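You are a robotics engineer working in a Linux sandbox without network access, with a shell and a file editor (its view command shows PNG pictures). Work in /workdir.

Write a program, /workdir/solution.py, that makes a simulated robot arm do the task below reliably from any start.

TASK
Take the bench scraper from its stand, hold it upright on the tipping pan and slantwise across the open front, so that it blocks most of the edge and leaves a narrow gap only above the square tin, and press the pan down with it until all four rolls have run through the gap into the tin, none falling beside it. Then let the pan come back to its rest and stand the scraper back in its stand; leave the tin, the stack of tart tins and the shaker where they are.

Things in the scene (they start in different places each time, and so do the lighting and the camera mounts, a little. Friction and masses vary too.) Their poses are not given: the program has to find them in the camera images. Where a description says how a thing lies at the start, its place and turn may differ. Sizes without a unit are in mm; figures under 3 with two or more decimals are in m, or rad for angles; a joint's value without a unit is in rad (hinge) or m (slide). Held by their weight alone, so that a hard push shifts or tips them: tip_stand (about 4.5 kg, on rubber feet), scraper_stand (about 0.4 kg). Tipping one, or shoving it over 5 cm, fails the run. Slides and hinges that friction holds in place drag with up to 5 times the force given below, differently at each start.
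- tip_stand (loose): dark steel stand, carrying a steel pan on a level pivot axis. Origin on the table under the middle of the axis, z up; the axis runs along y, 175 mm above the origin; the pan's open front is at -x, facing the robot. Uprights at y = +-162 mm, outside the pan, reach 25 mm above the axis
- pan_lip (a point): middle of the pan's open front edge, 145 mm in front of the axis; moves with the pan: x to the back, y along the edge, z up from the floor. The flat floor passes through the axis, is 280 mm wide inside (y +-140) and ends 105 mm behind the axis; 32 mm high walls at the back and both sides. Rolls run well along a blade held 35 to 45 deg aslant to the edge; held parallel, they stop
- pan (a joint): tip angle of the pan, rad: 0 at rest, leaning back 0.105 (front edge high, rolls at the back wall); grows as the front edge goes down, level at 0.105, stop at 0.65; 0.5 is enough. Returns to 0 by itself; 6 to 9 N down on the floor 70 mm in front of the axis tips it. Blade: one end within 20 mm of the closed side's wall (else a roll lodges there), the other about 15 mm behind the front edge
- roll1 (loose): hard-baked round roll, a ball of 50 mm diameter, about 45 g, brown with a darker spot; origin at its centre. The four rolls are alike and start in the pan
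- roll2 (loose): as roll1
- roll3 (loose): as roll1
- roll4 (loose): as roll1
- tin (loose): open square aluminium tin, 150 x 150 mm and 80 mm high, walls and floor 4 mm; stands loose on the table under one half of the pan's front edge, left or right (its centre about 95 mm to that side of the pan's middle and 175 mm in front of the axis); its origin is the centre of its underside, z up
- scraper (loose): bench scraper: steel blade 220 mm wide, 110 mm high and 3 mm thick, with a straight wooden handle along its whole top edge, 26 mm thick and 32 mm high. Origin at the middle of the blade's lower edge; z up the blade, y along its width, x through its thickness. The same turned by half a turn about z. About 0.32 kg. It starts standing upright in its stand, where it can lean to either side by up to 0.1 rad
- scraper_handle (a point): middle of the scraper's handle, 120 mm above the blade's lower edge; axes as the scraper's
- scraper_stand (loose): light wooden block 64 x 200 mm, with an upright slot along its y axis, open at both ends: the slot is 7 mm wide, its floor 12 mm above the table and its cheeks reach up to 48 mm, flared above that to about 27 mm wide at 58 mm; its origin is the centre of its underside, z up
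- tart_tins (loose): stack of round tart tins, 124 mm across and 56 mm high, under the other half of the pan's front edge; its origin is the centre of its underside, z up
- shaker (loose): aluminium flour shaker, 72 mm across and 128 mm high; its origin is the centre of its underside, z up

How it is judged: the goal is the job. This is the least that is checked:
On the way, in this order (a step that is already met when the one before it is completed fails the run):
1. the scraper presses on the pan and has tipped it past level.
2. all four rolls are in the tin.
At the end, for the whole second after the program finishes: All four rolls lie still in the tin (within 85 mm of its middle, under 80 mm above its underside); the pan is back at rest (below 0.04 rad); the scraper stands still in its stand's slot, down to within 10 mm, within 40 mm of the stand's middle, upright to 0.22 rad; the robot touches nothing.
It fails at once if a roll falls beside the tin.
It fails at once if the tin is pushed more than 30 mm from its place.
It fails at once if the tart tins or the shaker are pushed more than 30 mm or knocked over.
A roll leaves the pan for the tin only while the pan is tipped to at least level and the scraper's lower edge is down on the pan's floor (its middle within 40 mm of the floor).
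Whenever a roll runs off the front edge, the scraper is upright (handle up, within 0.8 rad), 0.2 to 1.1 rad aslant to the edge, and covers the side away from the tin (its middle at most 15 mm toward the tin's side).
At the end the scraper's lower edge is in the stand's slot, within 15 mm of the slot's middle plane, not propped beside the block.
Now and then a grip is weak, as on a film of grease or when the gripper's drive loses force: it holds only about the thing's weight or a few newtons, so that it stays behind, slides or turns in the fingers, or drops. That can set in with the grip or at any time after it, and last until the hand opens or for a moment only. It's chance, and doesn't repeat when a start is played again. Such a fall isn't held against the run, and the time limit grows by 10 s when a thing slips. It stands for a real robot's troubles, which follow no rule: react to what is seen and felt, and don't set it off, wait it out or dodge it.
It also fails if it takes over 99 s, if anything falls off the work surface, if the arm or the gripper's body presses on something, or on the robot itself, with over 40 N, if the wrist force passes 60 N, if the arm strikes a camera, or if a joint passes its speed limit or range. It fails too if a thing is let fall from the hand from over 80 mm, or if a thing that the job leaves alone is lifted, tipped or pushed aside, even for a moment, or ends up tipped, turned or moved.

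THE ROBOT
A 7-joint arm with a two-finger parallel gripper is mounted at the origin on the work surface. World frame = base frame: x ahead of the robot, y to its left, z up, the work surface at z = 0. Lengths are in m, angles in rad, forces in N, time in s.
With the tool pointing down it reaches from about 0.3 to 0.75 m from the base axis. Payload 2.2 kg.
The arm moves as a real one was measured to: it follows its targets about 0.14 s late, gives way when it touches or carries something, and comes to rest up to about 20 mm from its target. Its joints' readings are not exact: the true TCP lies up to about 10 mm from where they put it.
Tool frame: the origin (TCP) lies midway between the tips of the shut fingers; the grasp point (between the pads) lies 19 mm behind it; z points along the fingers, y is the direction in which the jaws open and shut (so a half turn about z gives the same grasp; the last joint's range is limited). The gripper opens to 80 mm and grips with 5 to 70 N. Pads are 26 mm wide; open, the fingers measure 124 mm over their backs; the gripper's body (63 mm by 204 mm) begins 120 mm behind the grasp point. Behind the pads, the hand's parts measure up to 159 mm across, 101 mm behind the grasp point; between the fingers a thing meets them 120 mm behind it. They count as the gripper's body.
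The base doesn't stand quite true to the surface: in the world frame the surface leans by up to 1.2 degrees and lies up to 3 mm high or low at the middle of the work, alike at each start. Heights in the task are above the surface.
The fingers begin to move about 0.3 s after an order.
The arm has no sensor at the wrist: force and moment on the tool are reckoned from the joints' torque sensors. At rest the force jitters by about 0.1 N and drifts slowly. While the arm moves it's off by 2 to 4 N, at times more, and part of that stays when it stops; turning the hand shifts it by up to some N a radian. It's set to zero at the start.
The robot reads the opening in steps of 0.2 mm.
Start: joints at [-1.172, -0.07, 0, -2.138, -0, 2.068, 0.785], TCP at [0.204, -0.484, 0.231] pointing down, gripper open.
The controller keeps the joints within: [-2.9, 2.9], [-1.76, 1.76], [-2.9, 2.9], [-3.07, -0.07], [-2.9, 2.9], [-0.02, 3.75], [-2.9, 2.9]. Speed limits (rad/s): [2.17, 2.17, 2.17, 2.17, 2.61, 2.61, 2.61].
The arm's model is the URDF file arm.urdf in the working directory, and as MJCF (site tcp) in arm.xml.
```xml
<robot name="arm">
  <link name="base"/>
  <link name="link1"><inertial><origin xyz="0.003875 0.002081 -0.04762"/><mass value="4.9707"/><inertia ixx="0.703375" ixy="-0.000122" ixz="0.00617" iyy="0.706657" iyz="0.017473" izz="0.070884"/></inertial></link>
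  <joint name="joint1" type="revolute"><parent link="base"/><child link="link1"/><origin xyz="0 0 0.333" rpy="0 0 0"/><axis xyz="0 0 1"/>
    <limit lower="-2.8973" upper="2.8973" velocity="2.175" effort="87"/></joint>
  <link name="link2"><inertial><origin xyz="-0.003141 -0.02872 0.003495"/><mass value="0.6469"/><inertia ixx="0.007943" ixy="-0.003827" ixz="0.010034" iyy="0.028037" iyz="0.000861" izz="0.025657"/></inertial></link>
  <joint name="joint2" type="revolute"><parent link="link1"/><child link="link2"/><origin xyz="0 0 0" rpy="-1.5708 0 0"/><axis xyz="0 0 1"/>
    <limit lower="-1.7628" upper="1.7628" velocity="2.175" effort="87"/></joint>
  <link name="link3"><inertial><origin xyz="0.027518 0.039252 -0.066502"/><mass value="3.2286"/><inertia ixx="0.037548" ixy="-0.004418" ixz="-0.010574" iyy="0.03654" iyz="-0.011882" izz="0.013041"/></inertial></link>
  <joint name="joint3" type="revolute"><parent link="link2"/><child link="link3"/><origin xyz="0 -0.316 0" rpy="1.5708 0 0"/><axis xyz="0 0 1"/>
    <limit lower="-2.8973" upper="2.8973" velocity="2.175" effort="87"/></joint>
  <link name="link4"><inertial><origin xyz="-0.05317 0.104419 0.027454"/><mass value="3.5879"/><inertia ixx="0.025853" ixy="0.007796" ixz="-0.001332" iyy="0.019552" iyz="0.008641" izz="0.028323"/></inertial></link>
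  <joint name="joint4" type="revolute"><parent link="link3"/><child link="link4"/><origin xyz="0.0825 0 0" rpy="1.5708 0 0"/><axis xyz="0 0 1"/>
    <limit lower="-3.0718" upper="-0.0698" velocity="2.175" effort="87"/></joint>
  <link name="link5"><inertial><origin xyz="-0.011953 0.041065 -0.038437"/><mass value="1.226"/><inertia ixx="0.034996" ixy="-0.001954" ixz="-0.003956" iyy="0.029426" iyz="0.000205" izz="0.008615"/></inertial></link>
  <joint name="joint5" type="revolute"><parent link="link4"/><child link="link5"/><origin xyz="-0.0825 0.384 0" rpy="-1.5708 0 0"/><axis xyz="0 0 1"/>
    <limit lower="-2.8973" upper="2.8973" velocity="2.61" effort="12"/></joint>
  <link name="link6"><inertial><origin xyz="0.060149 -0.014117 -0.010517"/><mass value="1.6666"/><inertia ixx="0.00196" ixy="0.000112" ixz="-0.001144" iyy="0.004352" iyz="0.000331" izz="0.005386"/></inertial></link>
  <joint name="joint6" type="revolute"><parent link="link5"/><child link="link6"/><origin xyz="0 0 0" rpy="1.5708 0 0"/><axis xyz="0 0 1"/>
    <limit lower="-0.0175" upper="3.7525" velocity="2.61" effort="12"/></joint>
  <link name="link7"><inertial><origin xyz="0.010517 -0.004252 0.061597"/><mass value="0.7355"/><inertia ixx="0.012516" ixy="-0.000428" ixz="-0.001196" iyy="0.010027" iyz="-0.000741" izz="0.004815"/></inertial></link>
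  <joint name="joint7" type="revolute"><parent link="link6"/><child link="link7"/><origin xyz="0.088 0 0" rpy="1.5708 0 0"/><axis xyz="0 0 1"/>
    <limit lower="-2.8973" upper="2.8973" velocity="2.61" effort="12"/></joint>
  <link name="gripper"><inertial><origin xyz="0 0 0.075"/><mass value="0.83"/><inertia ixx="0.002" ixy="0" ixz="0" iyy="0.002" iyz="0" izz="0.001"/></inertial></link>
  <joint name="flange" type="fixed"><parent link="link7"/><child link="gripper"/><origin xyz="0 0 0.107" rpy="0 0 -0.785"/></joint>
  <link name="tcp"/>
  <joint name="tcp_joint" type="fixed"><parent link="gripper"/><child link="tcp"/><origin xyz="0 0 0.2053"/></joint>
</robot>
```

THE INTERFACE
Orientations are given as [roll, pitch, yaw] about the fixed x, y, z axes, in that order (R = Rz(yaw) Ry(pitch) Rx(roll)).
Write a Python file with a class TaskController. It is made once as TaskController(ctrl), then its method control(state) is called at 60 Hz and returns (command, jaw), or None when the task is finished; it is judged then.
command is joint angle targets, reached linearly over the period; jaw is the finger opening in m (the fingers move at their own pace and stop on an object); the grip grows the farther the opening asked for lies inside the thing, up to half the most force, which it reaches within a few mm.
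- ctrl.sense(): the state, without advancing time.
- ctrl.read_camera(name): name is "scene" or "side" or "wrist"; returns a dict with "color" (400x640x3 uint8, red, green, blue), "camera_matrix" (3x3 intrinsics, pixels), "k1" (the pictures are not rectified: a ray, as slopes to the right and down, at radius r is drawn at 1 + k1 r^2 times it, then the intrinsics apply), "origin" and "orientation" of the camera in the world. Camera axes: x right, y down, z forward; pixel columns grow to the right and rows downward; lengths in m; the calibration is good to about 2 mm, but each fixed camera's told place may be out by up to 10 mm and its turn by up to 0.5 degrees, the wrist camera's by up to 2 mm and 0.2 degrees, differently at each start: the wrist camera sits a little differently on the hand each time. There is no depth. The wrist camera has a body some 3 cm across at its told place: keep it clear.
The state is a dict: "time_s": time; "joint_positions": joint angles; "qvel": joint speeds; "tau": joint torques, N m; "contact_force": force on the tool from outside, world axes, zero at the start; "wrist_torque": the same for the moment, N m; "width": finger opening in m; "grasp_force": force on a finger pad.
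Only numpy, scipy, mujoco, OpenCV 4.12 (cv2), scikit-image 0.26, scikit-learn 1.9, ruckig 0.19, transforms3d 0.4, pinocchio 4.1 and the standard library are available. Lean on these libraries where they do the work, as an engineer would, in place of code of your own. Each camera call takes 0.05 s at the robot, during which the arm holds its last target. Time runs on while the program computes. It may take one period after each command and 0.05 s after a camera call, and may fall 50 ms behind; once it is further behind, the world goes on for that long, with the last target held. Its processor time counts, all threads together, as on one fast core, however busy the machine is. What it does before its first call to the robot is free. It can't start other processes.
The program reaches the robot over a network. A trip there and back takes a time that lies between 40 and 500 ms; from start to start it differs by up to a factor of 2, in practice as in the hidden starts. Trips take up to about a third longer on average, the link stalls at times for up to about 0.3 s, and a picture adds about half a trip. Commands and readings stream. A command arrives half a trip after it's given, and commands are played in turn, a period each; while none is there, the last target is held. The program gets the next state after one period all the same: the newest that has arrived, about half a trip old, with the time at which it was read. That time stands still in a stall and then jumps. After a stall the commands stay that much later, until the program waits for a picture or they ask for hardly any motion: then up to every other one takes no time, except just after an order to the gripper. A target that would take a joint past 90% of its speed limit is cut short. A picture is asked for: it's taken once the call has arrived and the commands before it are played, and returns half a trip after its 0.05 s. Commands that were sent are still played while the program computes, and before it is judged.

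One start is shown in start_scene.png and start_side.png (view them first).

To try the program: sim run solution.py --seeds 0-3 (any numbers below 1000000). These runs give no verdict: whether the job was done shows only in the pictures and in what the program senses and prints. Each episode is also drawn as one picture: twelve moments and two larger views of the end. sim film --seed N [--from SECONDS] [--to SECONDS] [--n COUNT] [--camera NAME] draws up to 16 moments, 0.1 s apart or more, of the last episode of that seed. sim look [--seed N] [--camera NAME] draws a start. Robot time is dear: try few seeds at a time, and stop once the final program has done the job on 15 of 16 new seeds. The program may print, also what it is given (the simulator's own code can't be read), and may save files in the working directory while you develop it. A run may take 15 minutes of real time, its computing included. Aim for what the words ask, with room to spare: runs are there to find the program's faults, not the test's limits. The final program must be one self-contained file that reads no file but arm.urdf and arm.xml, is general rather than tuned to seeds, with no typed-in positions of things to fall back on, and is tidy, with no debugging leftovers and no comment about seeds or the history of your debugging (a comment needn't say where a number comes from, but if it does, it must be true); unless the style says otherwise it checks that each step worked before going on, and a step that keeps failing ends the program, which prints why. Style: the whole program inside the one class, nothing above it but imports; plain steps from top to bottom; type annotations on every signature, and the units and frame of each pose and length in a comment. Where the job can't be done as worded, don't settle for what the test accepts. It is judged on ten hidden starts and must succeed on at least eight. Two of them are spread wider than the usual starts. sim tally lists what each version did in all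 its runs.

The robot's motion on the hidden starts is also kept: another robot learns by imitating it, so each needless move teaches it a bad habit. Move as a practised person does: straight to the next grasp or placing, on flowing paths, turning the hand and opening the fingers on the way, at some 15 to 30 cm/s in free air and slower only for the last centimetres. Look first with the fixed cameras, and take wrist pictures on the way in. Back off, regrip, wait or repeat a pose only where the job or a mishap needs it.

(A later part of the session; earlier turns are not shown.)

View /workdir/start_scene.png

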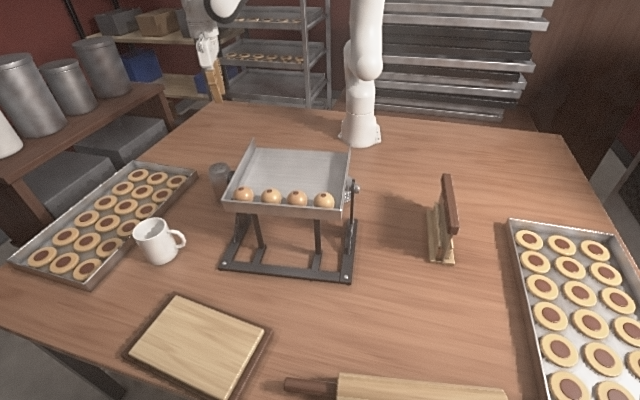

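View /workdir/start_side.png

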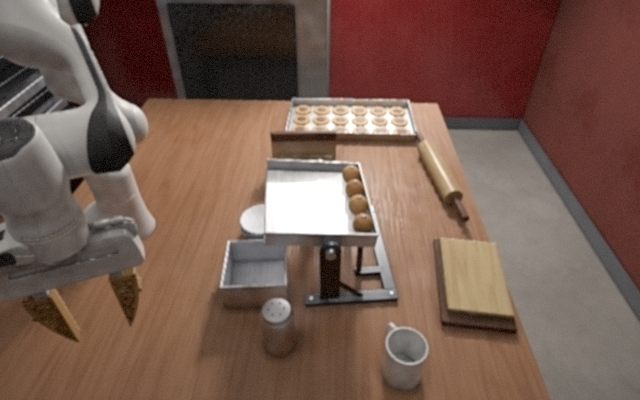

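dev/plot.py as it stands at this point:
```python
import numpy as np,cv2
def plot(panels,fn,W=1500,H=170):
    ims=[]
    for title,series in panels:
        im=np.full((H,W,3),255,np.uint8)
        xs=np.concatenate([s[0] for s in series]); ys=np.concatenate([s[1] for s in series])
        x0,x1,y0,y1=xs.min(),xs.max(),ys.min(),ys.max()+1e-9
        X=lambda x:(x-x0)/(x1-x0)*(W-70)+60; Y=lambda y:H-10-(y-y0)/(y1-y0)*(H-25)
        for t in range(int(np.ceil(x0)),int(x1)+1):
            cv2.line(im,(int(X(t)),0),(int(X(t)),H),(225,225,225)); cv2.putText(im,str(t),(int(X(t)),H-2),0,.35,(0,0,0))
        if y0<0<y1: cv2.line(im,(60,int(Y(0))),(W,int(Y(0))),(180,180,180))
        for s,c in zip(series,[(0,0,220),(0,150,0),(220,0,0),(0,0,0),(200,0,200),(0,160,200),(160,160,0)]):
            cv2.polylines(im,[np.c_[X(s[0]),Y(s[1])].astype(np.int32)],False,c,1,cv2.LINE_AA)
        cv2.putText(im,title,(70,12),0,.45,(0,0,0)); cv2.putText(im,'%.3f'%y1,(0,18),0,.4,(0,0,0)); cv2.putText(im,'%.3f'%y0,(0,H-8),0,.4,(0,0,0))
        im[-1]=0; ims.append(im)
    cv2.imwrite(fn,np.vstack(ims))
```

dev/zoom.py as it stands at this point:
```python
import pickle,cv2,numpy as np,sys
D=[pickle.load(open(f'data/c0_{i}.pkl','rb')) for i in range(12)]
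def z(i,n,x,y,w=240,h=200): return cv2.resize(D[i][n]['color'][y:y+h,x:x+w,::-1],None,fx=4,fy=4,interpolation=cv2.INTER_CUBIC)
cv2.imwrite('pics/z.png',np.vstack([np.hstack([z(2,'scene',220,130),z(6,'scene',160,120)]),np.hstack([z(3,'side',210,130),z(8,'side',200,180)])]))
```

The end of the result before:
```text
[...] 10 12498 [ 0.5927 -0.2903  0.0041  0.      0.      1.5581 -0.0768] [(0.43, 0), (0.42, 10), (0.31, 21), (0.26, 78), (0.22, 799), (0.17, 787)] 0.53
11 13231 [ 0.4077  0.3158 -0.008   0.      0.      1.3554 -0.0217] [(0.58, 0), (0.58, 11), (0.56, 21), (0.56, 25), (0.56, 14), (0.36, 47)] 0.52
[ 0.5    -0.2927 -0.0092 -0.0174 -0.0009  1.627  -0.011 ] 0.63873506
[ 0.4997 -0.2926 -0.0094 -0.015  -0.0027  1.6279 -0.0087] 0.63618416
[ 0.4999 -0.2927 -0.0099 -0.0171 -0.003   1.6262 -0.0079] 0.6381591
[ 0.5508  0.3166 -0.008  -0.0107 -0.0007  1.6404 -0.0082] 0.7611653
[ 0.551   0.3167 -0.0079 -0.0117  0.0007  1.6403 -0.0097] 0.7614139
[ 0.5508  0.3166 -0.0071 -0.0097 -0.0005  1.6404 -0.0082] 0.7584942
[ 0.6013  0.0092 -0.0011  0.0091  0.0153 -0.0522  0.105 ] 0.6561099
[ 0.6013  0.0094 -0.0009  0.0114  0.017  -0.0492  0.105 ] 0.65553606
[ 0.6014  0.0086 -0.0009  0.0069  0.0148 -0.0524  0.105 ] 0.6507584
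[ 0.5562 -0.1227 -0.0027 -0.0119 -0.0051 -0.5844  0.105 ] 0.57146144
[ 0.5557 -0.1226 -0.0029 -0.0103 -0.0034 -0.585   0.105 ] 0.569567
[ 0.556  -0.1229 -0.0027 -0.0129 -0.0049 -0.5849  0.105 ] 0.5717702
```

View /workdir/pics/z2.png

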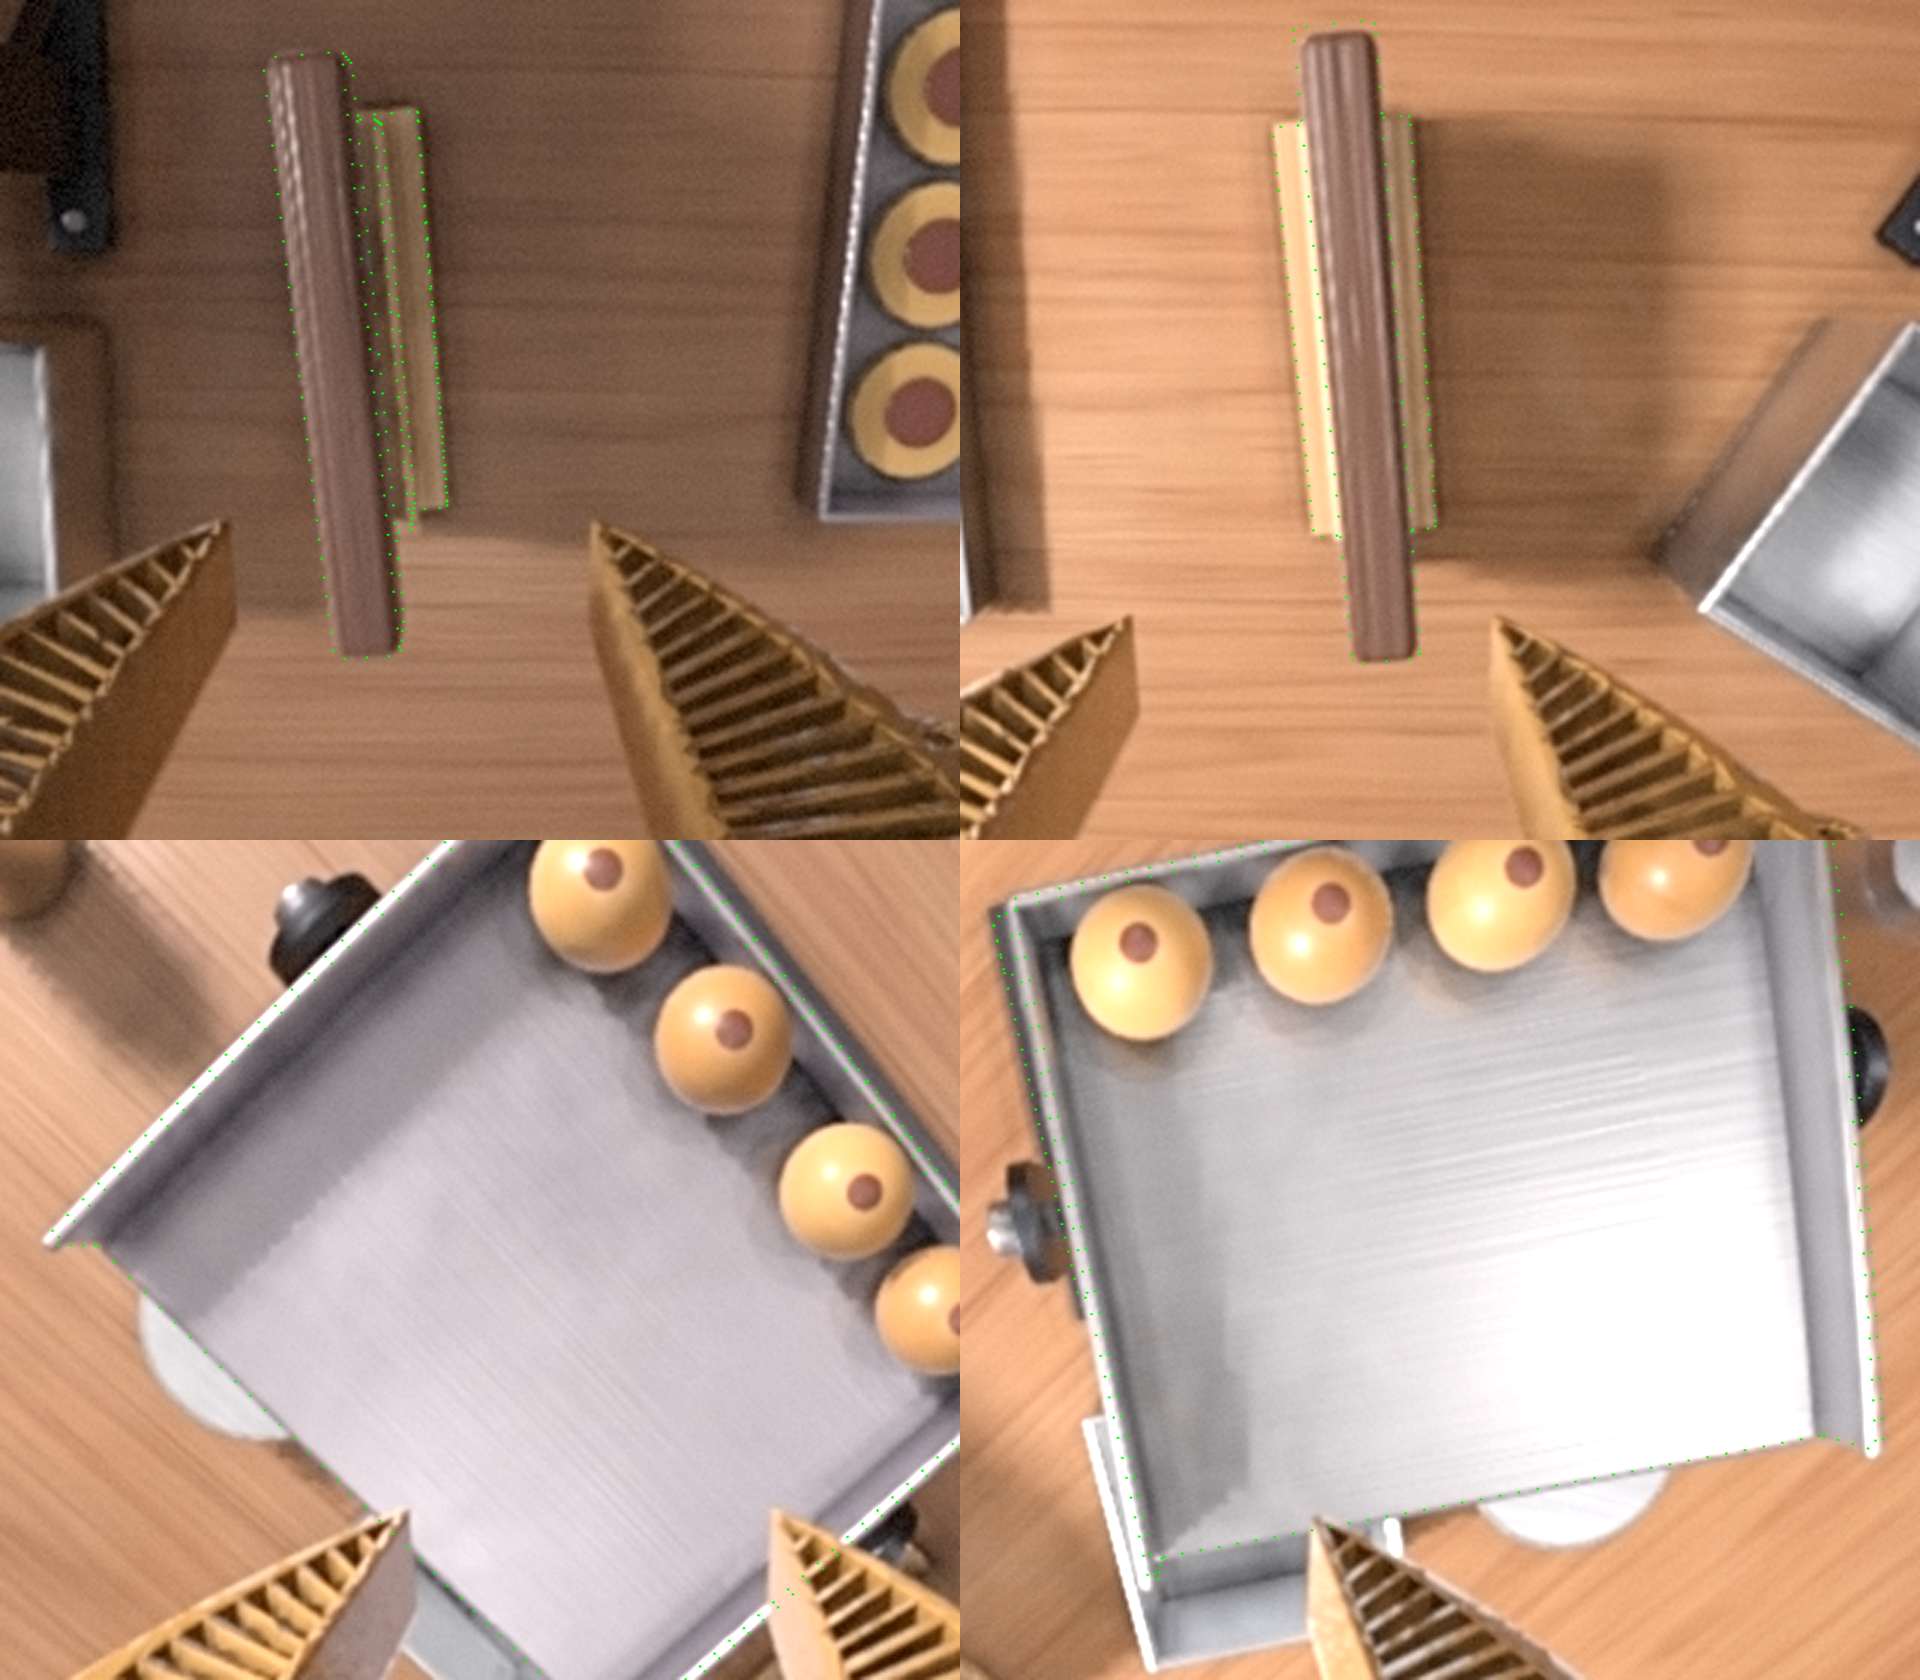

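```bash
cd /workdir; cat > solution.py <<'E'
from collections import deque
from typing import Any, Callable, Generator, NamedTuple, Optional, Sequence

import cv2
import mujoco
import numpy as np
from scipy.spatial.transform import Rotation


class TaskController:
    RATE = 60
    STIFF_JOINT = np.array([40.0, 30, 50, 25, 35, 25, 10])
    STIFF_FLANGE = np.array([400.0, 400, 400, 15, 15, 15])
    FRICTION = np.array([0.75, 1.3, 0.7, 0.8, 1.0, 0.45, 0.33])
    HAND_WEIGHT = 2.0
    SCRAPER_WEIGHT = 3.1
    PRESS = 4.5
    FLIP = np.array([[0.0, 1, 0, 0], [1, 0, 0, 0], [0, 0, -1, 0], [0, 0, 0, 1]])
    REST_TILT = 0.105
    SLANT = np.radians(41)
    GRIP_HEIGHT = 0.098
    FAST, SLOW = 0.27, 0.07
    OPEN = 0.065

    class Model(NamedTuple):
        fixed: list
        hinged: list
        height: float

    def __init__(self, ctrl: Any) -> None:
        cv2.setNumThreads(1)
        self.ctrl = ctrl
        self.rng = np.random.default_rng(0)
        self.arm = mujoco.MjModel.from_xml_path("arm.xml")
        self.data = mujoco.MjData(self.arm)
        box = self.box
        self.PAN = self.Model(
            [box(-50, 160, -177, -147, 2, 10), box(-50, 160, 147, 177, 2, 10), box(130, 160, -177, 177, 2, 10)],
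            [box(-145, 108, -143, 143, -3, 0), box(105, 108, -143, 143, -3, 32),
             box(-145, 108, -143, -140, -3, 32), box(-145, 108, 140, 143, -3, 32)], 0.175)
        self.SCRAPER = self.Model([], [box(-12.5, 12.5, -109, 109, 104, 135), box(-1.5, 1.5, -110, 110, 0, 110)], 0.0)
        self.STOOD = self.Model(
            [box(-32, 32, -100, 100, 0, 12), box(-15, -3.5, -95, 95, 12, 56), box(3.5, 15, -95, 95, 12, 56)],
            self.SCRAPER.hinged, 0.012)
        self.TIN = self.Model([box(-75, 75, -75, -71, 0, 80), box(-75, 75, 71, 75, 0, 80),
                               box(-75, -71, -75, 75, 0, 80), box(71, 75, -75, 75, 0, 80)], [], 0.0)
        self.state = ctrl.sense()
        self.q = np.array(self.state["joint_positions"])
        self.target = self.hand_pose(self.q)
        self.recent = deque([self.target] * 42, maxlen=42)
        self.trim = np.zeros(6)
        self.heading = np.zeros(7)
        self.relief = np.zeros(7)
        self.load = 0.0
        self.touching = False
        self.jaw = 0.08
        self.steps = self.job()

    def control(self, state: dict) -> Optional[tuple]:
        self.state = state
        try:
            next(self.steps)
        except StopIteration:
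            return None
        return self.joint_command(), self.jaw

    def job(self) -> Generator:
        scene, side = self.look("scene"), self.look("side")
        pan = self.find_pan(scene)
        stand = self.find_scraper(scene)
        tin_side = self.find_tin_side(pan, [scene, side])
        grip = self.shift(z=self.GRIP_HEIGHT)

        hover = self.shift(z=0.11) @ self.slot_pose(stand) @ grip
        self.jaw = self.OPEN
        legs = [(hover, self.FAST)]
        if stand[1] > pan[1]:
            legs.insert(0, (self.shift(z=0.08) @ self.between(self.target, hover, 0.5), self.FAST))
        yield from self.move(legs, 0.9)
        yield from self.wait(0.2)
        stand = self.refit(self.look("wrist"), self.STOOD, stand, [.014, .014, .005, .01, .01, .04, .03])
        seat = self.slot_pose(stand) @ grip
        yield from self.move([(self.shift(z=0.035) @ seat, 0.2), (seat, self.SLOW)], 0.5)
        yield from self.settle()
        self.jaw = 0.0
        yield from self.wait(1.0)
        self.look("wrist")

        self.load = self.SCRAPER_WEIGHT
        hover = self.shift(z=0.07) @ self.blade_pose(pan, tin_side, 0.0) @ grip
        top = self.shift(z=hover[2, 3] - seat[2, 3] + 0.01) @ seat
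        yield from self.move([(self.shift(z=0.03) @ seat, 0.12), (top, self.FAST), (hover, self.FAST)], 0.8)
        yield from self.wait(0.2)
        pan = self.refit(self.look("wrist"), self.PAN, pan, [.014, .014, .005, .01, .01, .03, 0])
        rest = self.blade_pose(pan, tin_side, 0.0) @ grip
        yield from self.move([(self.shift(z=0.05) @ rest, 0.12), (self.shift(z=0.004) @ rest, 0.1)], 0.5)
        self.touching = True
        self.load = self.SCRAPER_WEIGHT - self.PRESS
        arc = [(self.blade_pose(pan, tin_side, a) @ grip, 0.05) for a in np.linspace(0, 0.48, 13)]
        yield from self.move(arc, 0.5)
        yield from self.wait(1.0)
        self.look("wrist"), self.look("side"), self.look("scene")
        yield from self.move([(p, 0.12) for p, _ in arc[::-1]], 0.5)
        self.touching = False
        self.load = self.SCRAPER_WEIGHT
        yield from self.move([(self.shift(z=0.08) @ rest, 0.2), (top, self.FAST), (self.shift(z=0.075) @ seat, self.FAST)], 0.8)
        yield from self.wait(0.2)
        self.look("wrist"), self.look("scene")
        yield from self.move([(self.shift(z=0.03) @ seat, self.SLOW), (seat, self.SLOW)], 0.5)
        self.touching = True
        self.load = 0.0
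        yield from self.wait(0.4)
        self.jaw = self.OPEN
        yield from self.wait(0.7)
        self.touching = False
        yield from self.move([(self.shift(z=0.1) @ seat, 0.2)], 0.5)
        self.look("wrist")

    def slot_pose(self, stand: np.ndarray) -> np.ndarray:
        return self.frames([*stand[:3], 0, 0, stand[5]]) @ self.shift(z=0.012)

    def blade_pose(self, pan: np.ndarray, tin_side: int, tip: float) -> np.ndarray:
        floor = self.part_poses(self.PAN, np.r_[pan[:3], 0, 0, pan[5], self.REST_TILT - tip])[1]
        x = -0.145 + 0.015 + 0.11 * np.sin(self.SLANT)
        y = -tin_side * (0.14 - 0.010 - 0.11 * np.cos(self.SLANT))
        return floor @ self.frames([x, y, 0, 0, 0, -np.pi / 2 - tin_side * (np.pi / 2 - self.SLANT)])

    # vision
    def look(self, camera: str) -> dict:
        view = dict(self.ctrl.read_camera(camera))
        return self.prepare(view)

    def prepare(self, view: dict) -> dict:
        log = np.log(cv2.GaussianBlur(view["color"].astype(np.float32), (0, 0), 0.7) + 12)
        red, green, blue = cv2.split(log)
        view["light"] = (red + green + blue) / 3
        view["warm"] = cv2.GaussianBlur(red - blue, (0, 0), 0.7)
        xx = yy = xy = 0
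        for channel in view["light"], 1.5 * view["warm"], 2 * cv2.GaussianBlur(red - green, (0, 0), 0.7):
            gx, gy = cv2.Sobel(channel, -1, 1, 0, scale=1 / 8), cv2.Sobel(channel, -1, 0, 1, scale=1 / 8)
            xx, yy, xy = xx + gx * gx, yy + gy * gy, xy + gx * gy
        size = np.sqrt(xx + yy) + 1e-6
        weight = 1 / (size * (size + 0.03))
        view["edges"] = cv2.merge([(yy - xx) * weight, -2 * xy * weight])
        view["pose"] = self.frames(np.r_[view["origin"], view["orientation"]])
        return view

    def find_pan(self, view: dict) -> np.ndarray:
        grid = self.grid(np.arange(0.42, 0.85, 0.0125), np.arange(-0.3, 0.3, 0.0125), np.arange(-1.1, 1.1, 0.08), self.REST_TILT)
        pan, match = self.best_fit(view, self.PAN, grid, [.008, .008, .003, 0, 0, .04, 0], 0.08, 2)
        print("pan", pan.round(4), round(match, 2))
        return pan

    def find_scraper(self, view: dict) -> np.ndarray:
        grey = (view["warm"] < 0.5 * np.median(view["warm"][150:])).astype(np.uint8)
        around = np.log(cv2.medianBlur(view["color"], 61).astype(np.float32) + 12).mean(2)
        dark = np.clip(around - view["light"], 0, 0.3) * (1 - cv2.dilate(grey, np.ones((3, 3))))
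        view = dict(view, edges=view["edges"] * (1 - cv2.dilate(grey, np.ones((7, 7))))[..., None])
        grid = self.grid(np.arange(0.28, 0.78, 0.015), np.arange(-0.56, 0.56, 0.008), np.arange(-np.pi, 0, 0.1), 0.0)
        handle = np.array([[0, y, 0.135] for y in np.linspace(-0.09, 0.09, 5)])
        darkness = self.sample(dark, *self.project(view, self.frames(grid[:, :6]), handle)).mean(1)
        grid = np.repeat(grid[np.argsort(-darkness)[:4000]], 3, axis=0)
        grid[:, 6] = np.resize([-0.09, 0, 0.09], len(grid))
        grid[:, :2] -= 0.123 * grid[:, 6:] * np.c_[np.cos(grid[:, 5]), np.sin(grid[:, 5])]
        stand, match = self.best_fit(view, self.STOOD, grid, [.008, .008, .003, 0, 0, .04, .05], 0.05, 5)
        print("stand", stand.round(4), round(match, 2))
        return stand

    def find_tin_side(self, pan: np.ndarray, views: Sequence[dict]) -> int:
        votes = {1: 0.0, -1: 0.0}
        for view in views:
            seen = self.fit(view, self.PAN, pan, [.012, .012, .004, 0, 0, .03, 0])[0]
            for side in votes:
                place = (self.frames(seen[:6]) @ [-0.175, 0.095 * side, 0, 1])[:3]
                tin, match = self.fit(view, self.TIN, np.r_[place, 0, 0, seen[5], 0], [.008, .008, 0, 0, 0, .06, 0], self.placed(self.PAN, seen))
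                n = len(self.visible_edges(view, self.TIN, tin, 0.015, self.placed(self.PAN, seen))[0])
                print("  tin", side, (np.linalg.inv(self.frames(seen[:6])) @ np.r_[tin[:3], 1])[:2].round(3), round(tin[5] - seen[5], 2), round(match, 2), n)
                votes[side] += (match - 0.2) * n
        print("votes", votes)
        return max(votes, key=votes.get)

    def refit(self, view: dict, model: Model, guess: np.ndarray, spread: Sequence[float]) -> np.ndarray:
        found, match = self.fit(view, model, guess, spread, blur=6.0, rounds=14, count=300)
        print("refit", found.round(4), round(match, 2))
        return found

    def best_fit(self, view: dict, model: Model, grid: np.ndarray, spread: Sequence[float], step: float, tries: int) -> tuple:
        edges = [self.box_edges(boxes, step) for boxes in model[:2]]
        scores = self.match(view, cv2.GaussianBlur(view["edges"], (0, 0), 1.3), model, grid, edges)
        fits = []
        for _ in range(tries):
            best = grid[scores.argmax()]
            scores[(np.hypot(*(grid[:, :2] - best[:2]).T) < 0.02) & (abs(grid[:, 5] - best[5]) < 0.25)] = -1
            fits.append(self.fit(view, model, best, spread))
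        return max(fits, key=lambda fit: fit[1])

    def fit(self, view: dict, model: Model, guess: np.ndarray, spread: Sequence[float], screens: Sequence = (),
            blur: float = 2.5, rounds: int = 9, count: int = 160) -> tuple:
        found, scatter = np.array(guess), np.diag(spread)
        for i, sigma in enumerate(np.geomspace(blur, 0.5, rounds)):
            if i % 4 == 0:
                edges = self.visible_edges(view, model, found, 0.015, screens)
            tried = found + self.rng.standard_normal((count, len(scatter))) @ scatter
            scores = self.match(view, cv2.GaussianBlur(view["edges"], (0, 0), sigma), model, tried, edges)
            cost = 0.002 * (((tried - guess) / np.maximum(spread, 1e-9)) ** 2).sum(1) - scores
            elite = np.argsort(cost)[:count // 10]
            scatter = (tried[elite] - found) / np.sqrt(len(elite))
            found = tried[elite].mean(0)
        return found, float(scores[elite].mean())

    def match(self, view: dict, image: np.ndarray, model: Model, states: np.ndarray, edges: list) -> np.ndarray:
        total = np.zeros(len(states))
        for start in range(0, len(states), 1000):
            chunk = slice(start, start + 1000)
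            for poses, pieces in zip(self.part_poses(model, states[chunk]), edges):
                if len(pieces):
                    (u0, v0), (u1, v1) = (self.project(view, poses, pieces[:, end]) for end in (0, 1))
                    du, dv, seen = u1 - u0, v1 - v0, self.sample(image, (u0 + u1) / 2, (v0 + v1) / 2)
                    along = seen[..., 0] * (du * du - dv * dv) + seen[..., 1] * 2 * du * dv
                    total[chunk] += (along / (du * du + dv * dv + 1e-3)).sum(1)
        return total / max(sum(map(len, edges)), 1)

    def visible_edges(self, view: dict, model: Model, state: np.ndarray, step: float, screens: Sequence) -> list:
        solids = self.placed(model, state) + list(screens)
        result = []
        for boxes, pose in zip(model[:2], self.part_poses(model, state)):
            pieces = self.box_edges(boxes, step)
            result.append(pieces[self.in_sight(view, pieces.mean(1) @ pose[:3, :3].T + pose[:3, 3], solids)])
        return result

    def in_sight(self, view: dict, points: np.ndarray, solids: Sequence) -> np.ndarray:
        u, v = self.project(view, np.eye(4), points)
        height, width = view["light"].shape
        clear = (u > 0) & (u < width - 1) & (v > 0) & (v < height - 1)
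        for (low, high), pose in solids:
            start = (points - pose[:3, 3]) @ pose[:3, :3]
            ray = (view["origin"] - points) @ pose[:3, :3] + 1e-9
            a, b = (low + 2e-4 - start) / ray, (high - 2e-4 - start) / ray
            clear &= np.minimum(a, b).max(1).clip(0, 1) >= np.maximum(a, b).min(1).clip(0, 1)
        return clear

    @staticmethod
    def project(view: dict, poses: np.ndarray, points: np.ndarray) -> tuple:
        to_camera = (np.linalg.inv(view["pose"]) @ poses)[..., :3, :].astype(np.float32)
        seen = to_camera @ np.c_[points, np.ones(len(points))].T.astype(np.float32)
        depth = np.maximum(seen[..., 2, :], 0.02)
        x, y = seen[..., 0, :] / depth, seen[..., 1, :] / depth
        scale = 1 + np.float32(view["k1"]) * np.minimum(x * x + y * y, 3)
        k = view["camera_matrix"].astype(np.float32)
        return x * scale * k[0, 0] + k[0, 2], y * scale * k[1, 1] + k[1, 2]

    @staticmethod
    def sample(image: np.ndarray, u: np.ndarray, v: np.ndarray) -> np.ndarray:
        return np.concatenate([cv2.remap(image, u[i:i + 30000], v[i:i + 30000], cv2.INTER_LINEAR) for i in range(0, len(u), 30000)])

    @staticmethod
    def box(*limits: float) -> np.ndarray:
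        return np.reshape(limits, (3, 2)).T / 1000

    @staticmethod
    def box_edges(boxes: list, step: float) -> np.ndarray:
        pieces = [np.zeros((0, 2, 3))]
        for box in boxes:
            for axis in range(3):
                count = round((box[1, axis] - box[0, axis]) / step)
                for i, j in np.ndindex(2, 2):
                    line = np.zeros((count + 1, 3))
                    line[:, axis] = np.linspace(*box[:, axis], count + 1)
                    line[:, axis - 1], line[:, axis - 2] = box[i, axis - 1], box[j, axis - 2]
                    pieces.append(np.stack([line[:-1], line[1:]], 1))
        return np.concatenate(pieces)

    def part_poses(self, model: Model, states: np.ndarray) -> tuple:
        hinge = np.zeros_like(states[..., :6])
        hinge[..., 2], hinge[..., 4] = model.height, states[..., 6]
        base = self.frames(states[..., :6])
        return base, base @ self.frames(hinge)

    def placed(self, model: Model, state: np.ndarray) -> list:
        return [(box, pose) for boxes, pose in zip(model[:2], self.part_poses(model, state)) for box in boxes]

    @staticmethod
    def grid(xs: np.ndarray, ys: np.ndarray, yaws: np.ndarray, hinge: float) -> np.ndarray:
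        return np.stack(np.meshgrid(xs, ys, 0, 0, 0, yaws, hinge), -1).reshape(-1, 7)

    # motion
    def move(self, legs: Sequence[tuple], blend: float) -> Generator:
        start = self.target
        points = np.array([np.zeros(6)] + [self.difference(pose, start) for pose, _ in legs])
        strides = np.diff(points, axis=0)
        lengths = np.maximum(np.linalg.norm(strides[:, :3], axis=1), 0.2 * np.linalg.norm(strides[:, 3:], axis=1))
        times = np.r_[0, np.cumsum(lengths / [speed for _, speed in legs] + 1e-6)]
        window = np.hanning(round(blend * self.RATE))
        ticks = np.arange(-blend, times[-1] + blend, 1 / self.RATE)
        path = np.transpose([np.convolve(np.interp(ticks, times, axis), window / window.sum(), "valid") for axis in points.T])
        for offset in path:
            self.target = self.displaced(start, offset)
            yield

    def wait(self, seconds: float) -> Generator:
        for _ in range(round(seconds * self.RATE)):
            yield

    def settle(self) -> Generator:
        for _ in range(self.RATE):
            if np.linalg.norm(self.difference(self.target, self.hand_pose(self.state["joint_positions"]))[:3]) < 0.003:
                break
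            yield

    def joint_command(self) -> np.ndarray:
        self.recent.append(self.target)
        actual = self.hand_pose(self.state["joint_positions"])
        errors = self.difference(np.array(self.recent)[:-12], actual)
        self.error = error = errors[np.linalg.norm(errors * [1, 1, 1, .2, .2, .2], axis=1).argmin()]
        gain = np.array([1, 1, 0, 0, 0, 1] if self.touching else [1] * 6) * 1.0 / self.RATE
        limit = np.array([0.015] * 3 + [0.04] * 3)
        self.trim = np.clip(self.trim + gain * np.clip(error, -limit / 2, limit / 2), -limit, limit)

        goal, before = self.displaced(self.target, self.trim), self.q.copy()
        for _ in range(2):
            miss = self.difference(goal, self.hand_pose(self.q))
            jacobian = self.jacobian(0.0)
            inverse = jacobian.T @ np.linalg.inv(jacobian @ jacobian.T + 1e-4 * np.eye(6))
            posture = np.array([0, 0, -0.02 * self.q[2], 0, 0, 0, 0])
            self.q += inverse @ (miss - jacobian @ posture) + posture
        self.heading = np.clip(self.heading + (self.q - before) / 0.003, -1, 1)
        flange = self.jacobian(0.2053)
        stiffness = np.diag(self.STIFF_JOINT) + flange.T * self.STIFF_FLANGE @ flange
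        torque = self.FRICTION * self.heading + jacobian[2] * (self.HAND_WEIGHT + self.load)
        self.relief += 0.25 * (np.linalg.solve(stiffness, torque) - self.relief)
        return self.q + self.relief

    def hand_pose(self, q: np.ndarray) -> np.ndarray:
        self.data.qpos[:] = q
        mujoco.mj_kinematics(self.arm, self.data)
        pose = np.eye(4)
        pose[:3, :3], pose[:3, 3] = self.data.site_xmat[0].reshape(3, 3), self.data.site_xpos[0]
        return pose @ self.FLIP

    def jacobian(self, back: float) -> np.ndarray:
        mujoco.mj_comPos(self.arm, self.data)
        result = np.zeros((6, 7))
        point = self.data.site_xpos[0] - back * self.data.site_xmat[0][2::3]
        mujoco.mj_jac(self.arm, self.data, result[:3], result[3:], point, self.arm.site_bodyid[0])
        return result

    @staticmethod
    def frames(values: Any) -> np.ndarray:
        values = np.asarray(values, float)
        pose = np.zeros(values.shape[:-1] + (4, 4))
        pose[..., :3, :3] = Rotation.from_euler("xyz", values[..., 3:]).as_matrix()
        pose[..., :3, 3], pose[..., 3, 3] = values[..., :3], 1
        return pose

    def shift(self, x: float = 0.0, y: float = 0.0, z: float = 0.0) -> np.ndarray:
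        return self.frames([x, y, z, 0, 0, 0])

    @staticmethod
    def difference(poses: np.ndarray, origin: np.ndarray) -> np.ndarray:
        turn = Rotation.from_matrix(poses[..., :3, :3] @ origin[:3, :3].T).as_rotvec()
        return np.concatenate([poses[..., :3, 3] - origin[:3, 3], turn], -1)

    @staticmethod
    def displaced(pose: np.ndarray, offset: np.ndarray) -> np.ndarray:
        result = pose.copy()
        result[:3, :3] = Rotation.from_rotvec(offset[3:]).as_matrix() @ pose[:3, :3]
        result[:3, 3] += offset[:3]
        return result

    def between(self, a: np.ndarray, b: np.ndarray, share: float) -> np.ndarray:
        return self.displaced(a, share * self.difference(b, a))
E
cat > dev/wrap.py <<'E'

import pickle as _pk, time as _tm
_Base = TaskController
class _Ctrl:
    def __init__(s, c, o): s.c, s.o = c, o
    def sense(s): return s.c.sense()
    def read_camera(s, n):
        p = s.c.read_camera(n); s.o._pics.append((n, len(s.o._log), dict(p), s.c.sense())); return p
class TaskController(_Base):
    def __init__(s, ctrl):
        s._pics, s._log = [], []
        super().__init__(_Ctrl(ctrl, s))
    def control(s, st):
        try: r = super().control(st)
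        except Exception:
            s._dump(); raise
        if r is None: s._dump()
        else:
            s._log.append(dict(st, cmd=r[0], jaw=r[1], target=s.target.copy(), trim=s.trim.copy(), err=s.error.copy(), actual=s.hand_pose(st['joint_positions'])))
            if len(s._log) % 600 == 0 and False: s._dump()
        return r
    def _dump(s):
        if not hasattr(s, '_fn'):
            s._fn = 'data/r_%d.pkl' % (int(_tm.time() * 1000) % 10**8); print('LOG', s._fn)
        _pk.dump({'log': s._log, 'pics': s._pics}, open(s._fn, 'wb'))
E
cat > dev/go.sh <<'E'
cd /workdir; cat solution.py dev/wrap.py > dev/logged.py; sim run dev/logged.py --seeds $1 | tee -a dev/runs.txt
E
cat > dev/off.py <<'E'
import sys,pickle,time,glob; sys.path[:0]=['.','dev']
import numpy as np,cv2
from solution import TaskController as TC
from plot import plot
np.set_printoptions(precision=4,suppress=True,linewidth=170)
class C:
    def sense(s): return {'joint_positions':np.array([-1.172,-.07,0,-2.138,0,2.068,.785]),'time_s':0,'width':.08}
c=TC(C())
def load(f): return pickle.load(open(f if '/' in f else f'data/{f}.pkl','rb'))
def draw(im,v,M,x,f=1,col=(0,255,0),scr=()):
    for T,S in zip(c.part_poses(M,x),c.visible_edges(v,M,x,.008,scr)):
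        if len(S):
            for a,b in zip(*c.project(v,T,S.mean(1))): cv2.circle(im,(int(((a+.5)*f-.5)*16),int(((b+.5)*f-.5)*16)),10,col,-1,cv2.LINE_AA,4)
def mont(ims,n=3,fn='pics/z.png'):
    ims=list(ims)
    while len(ims)%n: ims.append(np.zeros_like(ims[0]))
    cv2.imwrite(fn,np.vstack([np.hstack(ims[i:i+n]) for i in range(0,len(ims),n)]))
E
cat > dev/t4.py <<'E'
from off import *
for i in range(12):
    d=load(f'c0_{i}'); t=time.process_time(); a,b=c.prepare(d['scene']),c.prepare(d['side'])
    p=c.find_pan(a); t1=time.process_time(); c.find_scraper(a); t2=time.process_time(); print(i,c.find_tin_side(p,[a,b]),t1-t,t2-t1,time.process_time()-t2)
E
OMP_NUM_THREADS=1 python dev/t4.py
```

```text
pan [ 0.6255 -0.121   0.0045  0.      0.     -0.2386  0.105 ] 0.57
stand [ 0.3943  0.3393 -0.0032  0.      0.     -1.7509  0.0163] 0.53
  tin 1 [-0.193  0.092] -0.03 0.51 101
  tin -1 [-0.175 -0.095] -0.0 0.0 0
  tin 1 [-0.194  0.106] 0.03 0.54 69
  tin -1 [-0.153 -0.094] -0.04 0.21 138
votes {1: 54.89096117019652, -1: 1.1942370176315302}
0 1 0.32897881900000003 0.4518488519999999 0.15101515399999998
pan [ 0.5684 -0.1014  0.001   0.      0.     -0.568   0.105 ] 0.56
stand [ 0.5516  0.3294 -0.0022  0.      0.     -1.4883  0.0421] 0.57
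  tin 1 [-0.176  0.096] 0.01 0.49 126
  tin -1 [-0.175 -0.096] 0.02 0.0 0
  tin 1 [-0.193  0.112] 0.04 0.52 34
  tin -1 [-0.154 -0.086] 0.07 0.24 110
votes {1: 46.96692037582397, -1: 3.9562474489212045}
1 1 0.318453348 0.42703787400000004 0.158305543
pan [ 0.6356 -0.0869 -0.0029  0.      0.     -0.2027  0.105 ] 0.59
stand [ 0.6347  0.2914 -0.0036  0.      0.     -1.5122  0.0167] 0.56
  tin 1 [-0.172  0.097] 0.08 0.5 98
  tin -1 [-0.175 -0.095] -0.0 0.0 0
  tin 1 [-0.184  0.092] 0.06 0.53 70
  tin -1 [-0.154 -0.117] -0.21 0.25 157
votes {1: 52.0121802330017, -1: 7.768728256225586}
2 1 0.3390813330000002 0.41918072399999984 0.15159123500000016
pan [ 0.6108  0.0109 -0.0011  0.      0.     -0.0253  0.105 ] 0.62
stand [ 0.5109 -0.289  -0.0001  0.      0.     -1.464  -0.0441] 0.36
  tin 1 [-0.142  0.087] -0.03 0.41 77
  tin -1 [-0.175 -0.095] -0.0 0.0 0
  tin 1 [-0.167  0.05 ] -0.08 0.45 106
  tin -1 [-0.172 -0.093] 0.0 0.56 152
votes {1: 42.88142895965933, -1: 55.125551319122295}
3 -1 0.3385218729999999 0.43427616199999974 0.15705628100000002
pan [ 0.6074 -0.117   0.0047  0.      0.     -0.4449  0.105 ] 0.53
stand [ 0.4306  0.331  -0.005   0.      0.     -1.3574 -0.0047] 0.5
  tin 1 [-0.165  0.12 ] -0.05 0.11 132
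  tin -1 [-0.175 -0.095] 0.0 0.0 0
  tin 1 [-0.154  0.101] 0.03 0.85 16
  tin -1 [-0.173 -0.097] -0.05 0.44 131
votes {1: -1.9355408906936642, -1: 31.73804368972778}
4 -1 0.33741452900000013 0.42536138999999995 0.15420085800000027
pan [ 0.652  -0.037   0.0016  0.      0.     -0.0278  0.105 ] 0.63
stand [ 0.6154  0.2863  0.0009  0.      0.     -1.6097  0.0059] 0.49
  tin 1 [-0.165  0.098] 0.0 0.6 84
  tin -1 [-0.175 -0.095] 0.0 0.0 0
  tin 1 [-0.177  0.09 ] 0.0 0.48 89
  tin -1 [-0.169 -0.129] 0.02 0.26 164
votes {1: 58.28218402862548, -1: 9.282315444946278}
5 1 0.3237588440000003 0.4461380229999996 0.15278722700000014
pan [ 0.6207  0.026   0.0039  0.      0.     -0.0359  0.105 ] 0.6
stand [ 0.5321 -0.4417  0.001   0.      0.     -1.5424 -0.0021] 0.45
  tin 1 [-0.154  0.079] 0.12 0.42 48
  tin -1 [-0.175 -0.095] -0.0 0.0 0
  tin 1 [-0.185  0.063] 0.02 0.39 98
  tin -1 [-0.175 -0.095] -0.04 0.51 164
votes {1: 29.369596767425538, -1: 50.84678491697721}
6 -1 0.3298665300000003 0.42054433599999985 0.1501356429999996
pan [ 0.6274  0.0231 -0.0001  0.      0.      0.0734  0.105 ] 0.6
stand [ 0.5585  0.3065 -0.0055  0.      0.     -1.741   0.0024] 0.54
  tin 1 [-0.176  0.096] -0.06 0.53 77
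  tin -1 [-0.175 -0.095] 0.0 0.0 0
  tin 1 [-0.173  0.092] 0.0 0.49 90
  tin -1 [-0.16  -0.104] -0.01 0.24 165
votes {1: 51.667114353179926, -1: 6.3639957904815665}
7 1 0.32501828400000043 0.42951125499999954 0.16427380000000014
pan [ 0.5902  0.001   0.001   0.      0.     -0.4607  0.105 ] 0.57
stand [ 0.4439 -0.3934 -0.001   0.      0.     -1.7781 -0.0495] 0.51
  tin 1 [-0.19   0.093] -0.11 0.46 101
  tin -1 [-0.175 -0.095] -0.0 0.0 0
  tin 1 [-0.186  0.099] -0.15 0.43 49
  tin -1 [-0.154 -0.092] 0.08 0.22 132
votes {1: 38.030593991279595, -1: 2.414342141151428}
8 1 0.3352696659999994 0.41575073100000104 0.14855673099999933
pan [0.6756 0.0396 0.0019 0.     0.     0.0184 0.105 ] 0.6
stand [ 0.5974 -0.284  -0.0069  0.      0.     -1.3801  0.0255] 0.42
  tin 1 [-0.177  0.064] -0.04 0.46 39
  tin -1 [-0.175 -0.095] -0.0 0.0 0
  tin 1 [-0.177  0.062] -0.0 0.35 104
  tin -1 [-0.177 -0.093] 0.03 0.39 142
votes {1: 26.063032630742605, -1: 26.49025688171387}
9 -1 0.3388962820000003 0.4213194179999995 0.14446364600000017
pan [0.5981 0.0565 0.0007 0.     0.     0.2674 0.105 ] 0.66
stand [ 0.5889 -0.3017  0.0003  0.      0.     -1.5511 -0.0442] 0.47
  tin 1 [-0.175  0.095] 0.0 0.0 0
  tin -1 [-0.175 -0.095] 0.0 0.0 0
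  tin 1 [-0.175  0.062] -0.05 0.38 104
  tin -1 [-0.177 -0.095] 0.03 0.45 164
votes {1: 19.235695920671734, -1: 41.79529938727068}
10 -1 0.3059472329999995 0.42540172100000007 0.14842752899999923
pan [ 0.6237 -0.0936  0.0018  0.      0.     -0.1416  0.105 ] 0.62
stand [ 0.4154  0.3133 -0.0028  0.      0.     -1.7728  0.0123] 0.57
  tin 1 [-0.153  0.118] -0.13 0.05 107
  tin -1 [-0.175 -0.095] -0.0 0.0 0
  tin 1 [-0.144  0.109] -0.04 0.19 54
  tin -1 [-0.18  -0.097] 0.01 0.37 144
votes {1: -16.289904705098934, -1: 23.956487369537353}
11 -1 0.33775966900000043 0.4328607489999996 0.1515814750000004
```

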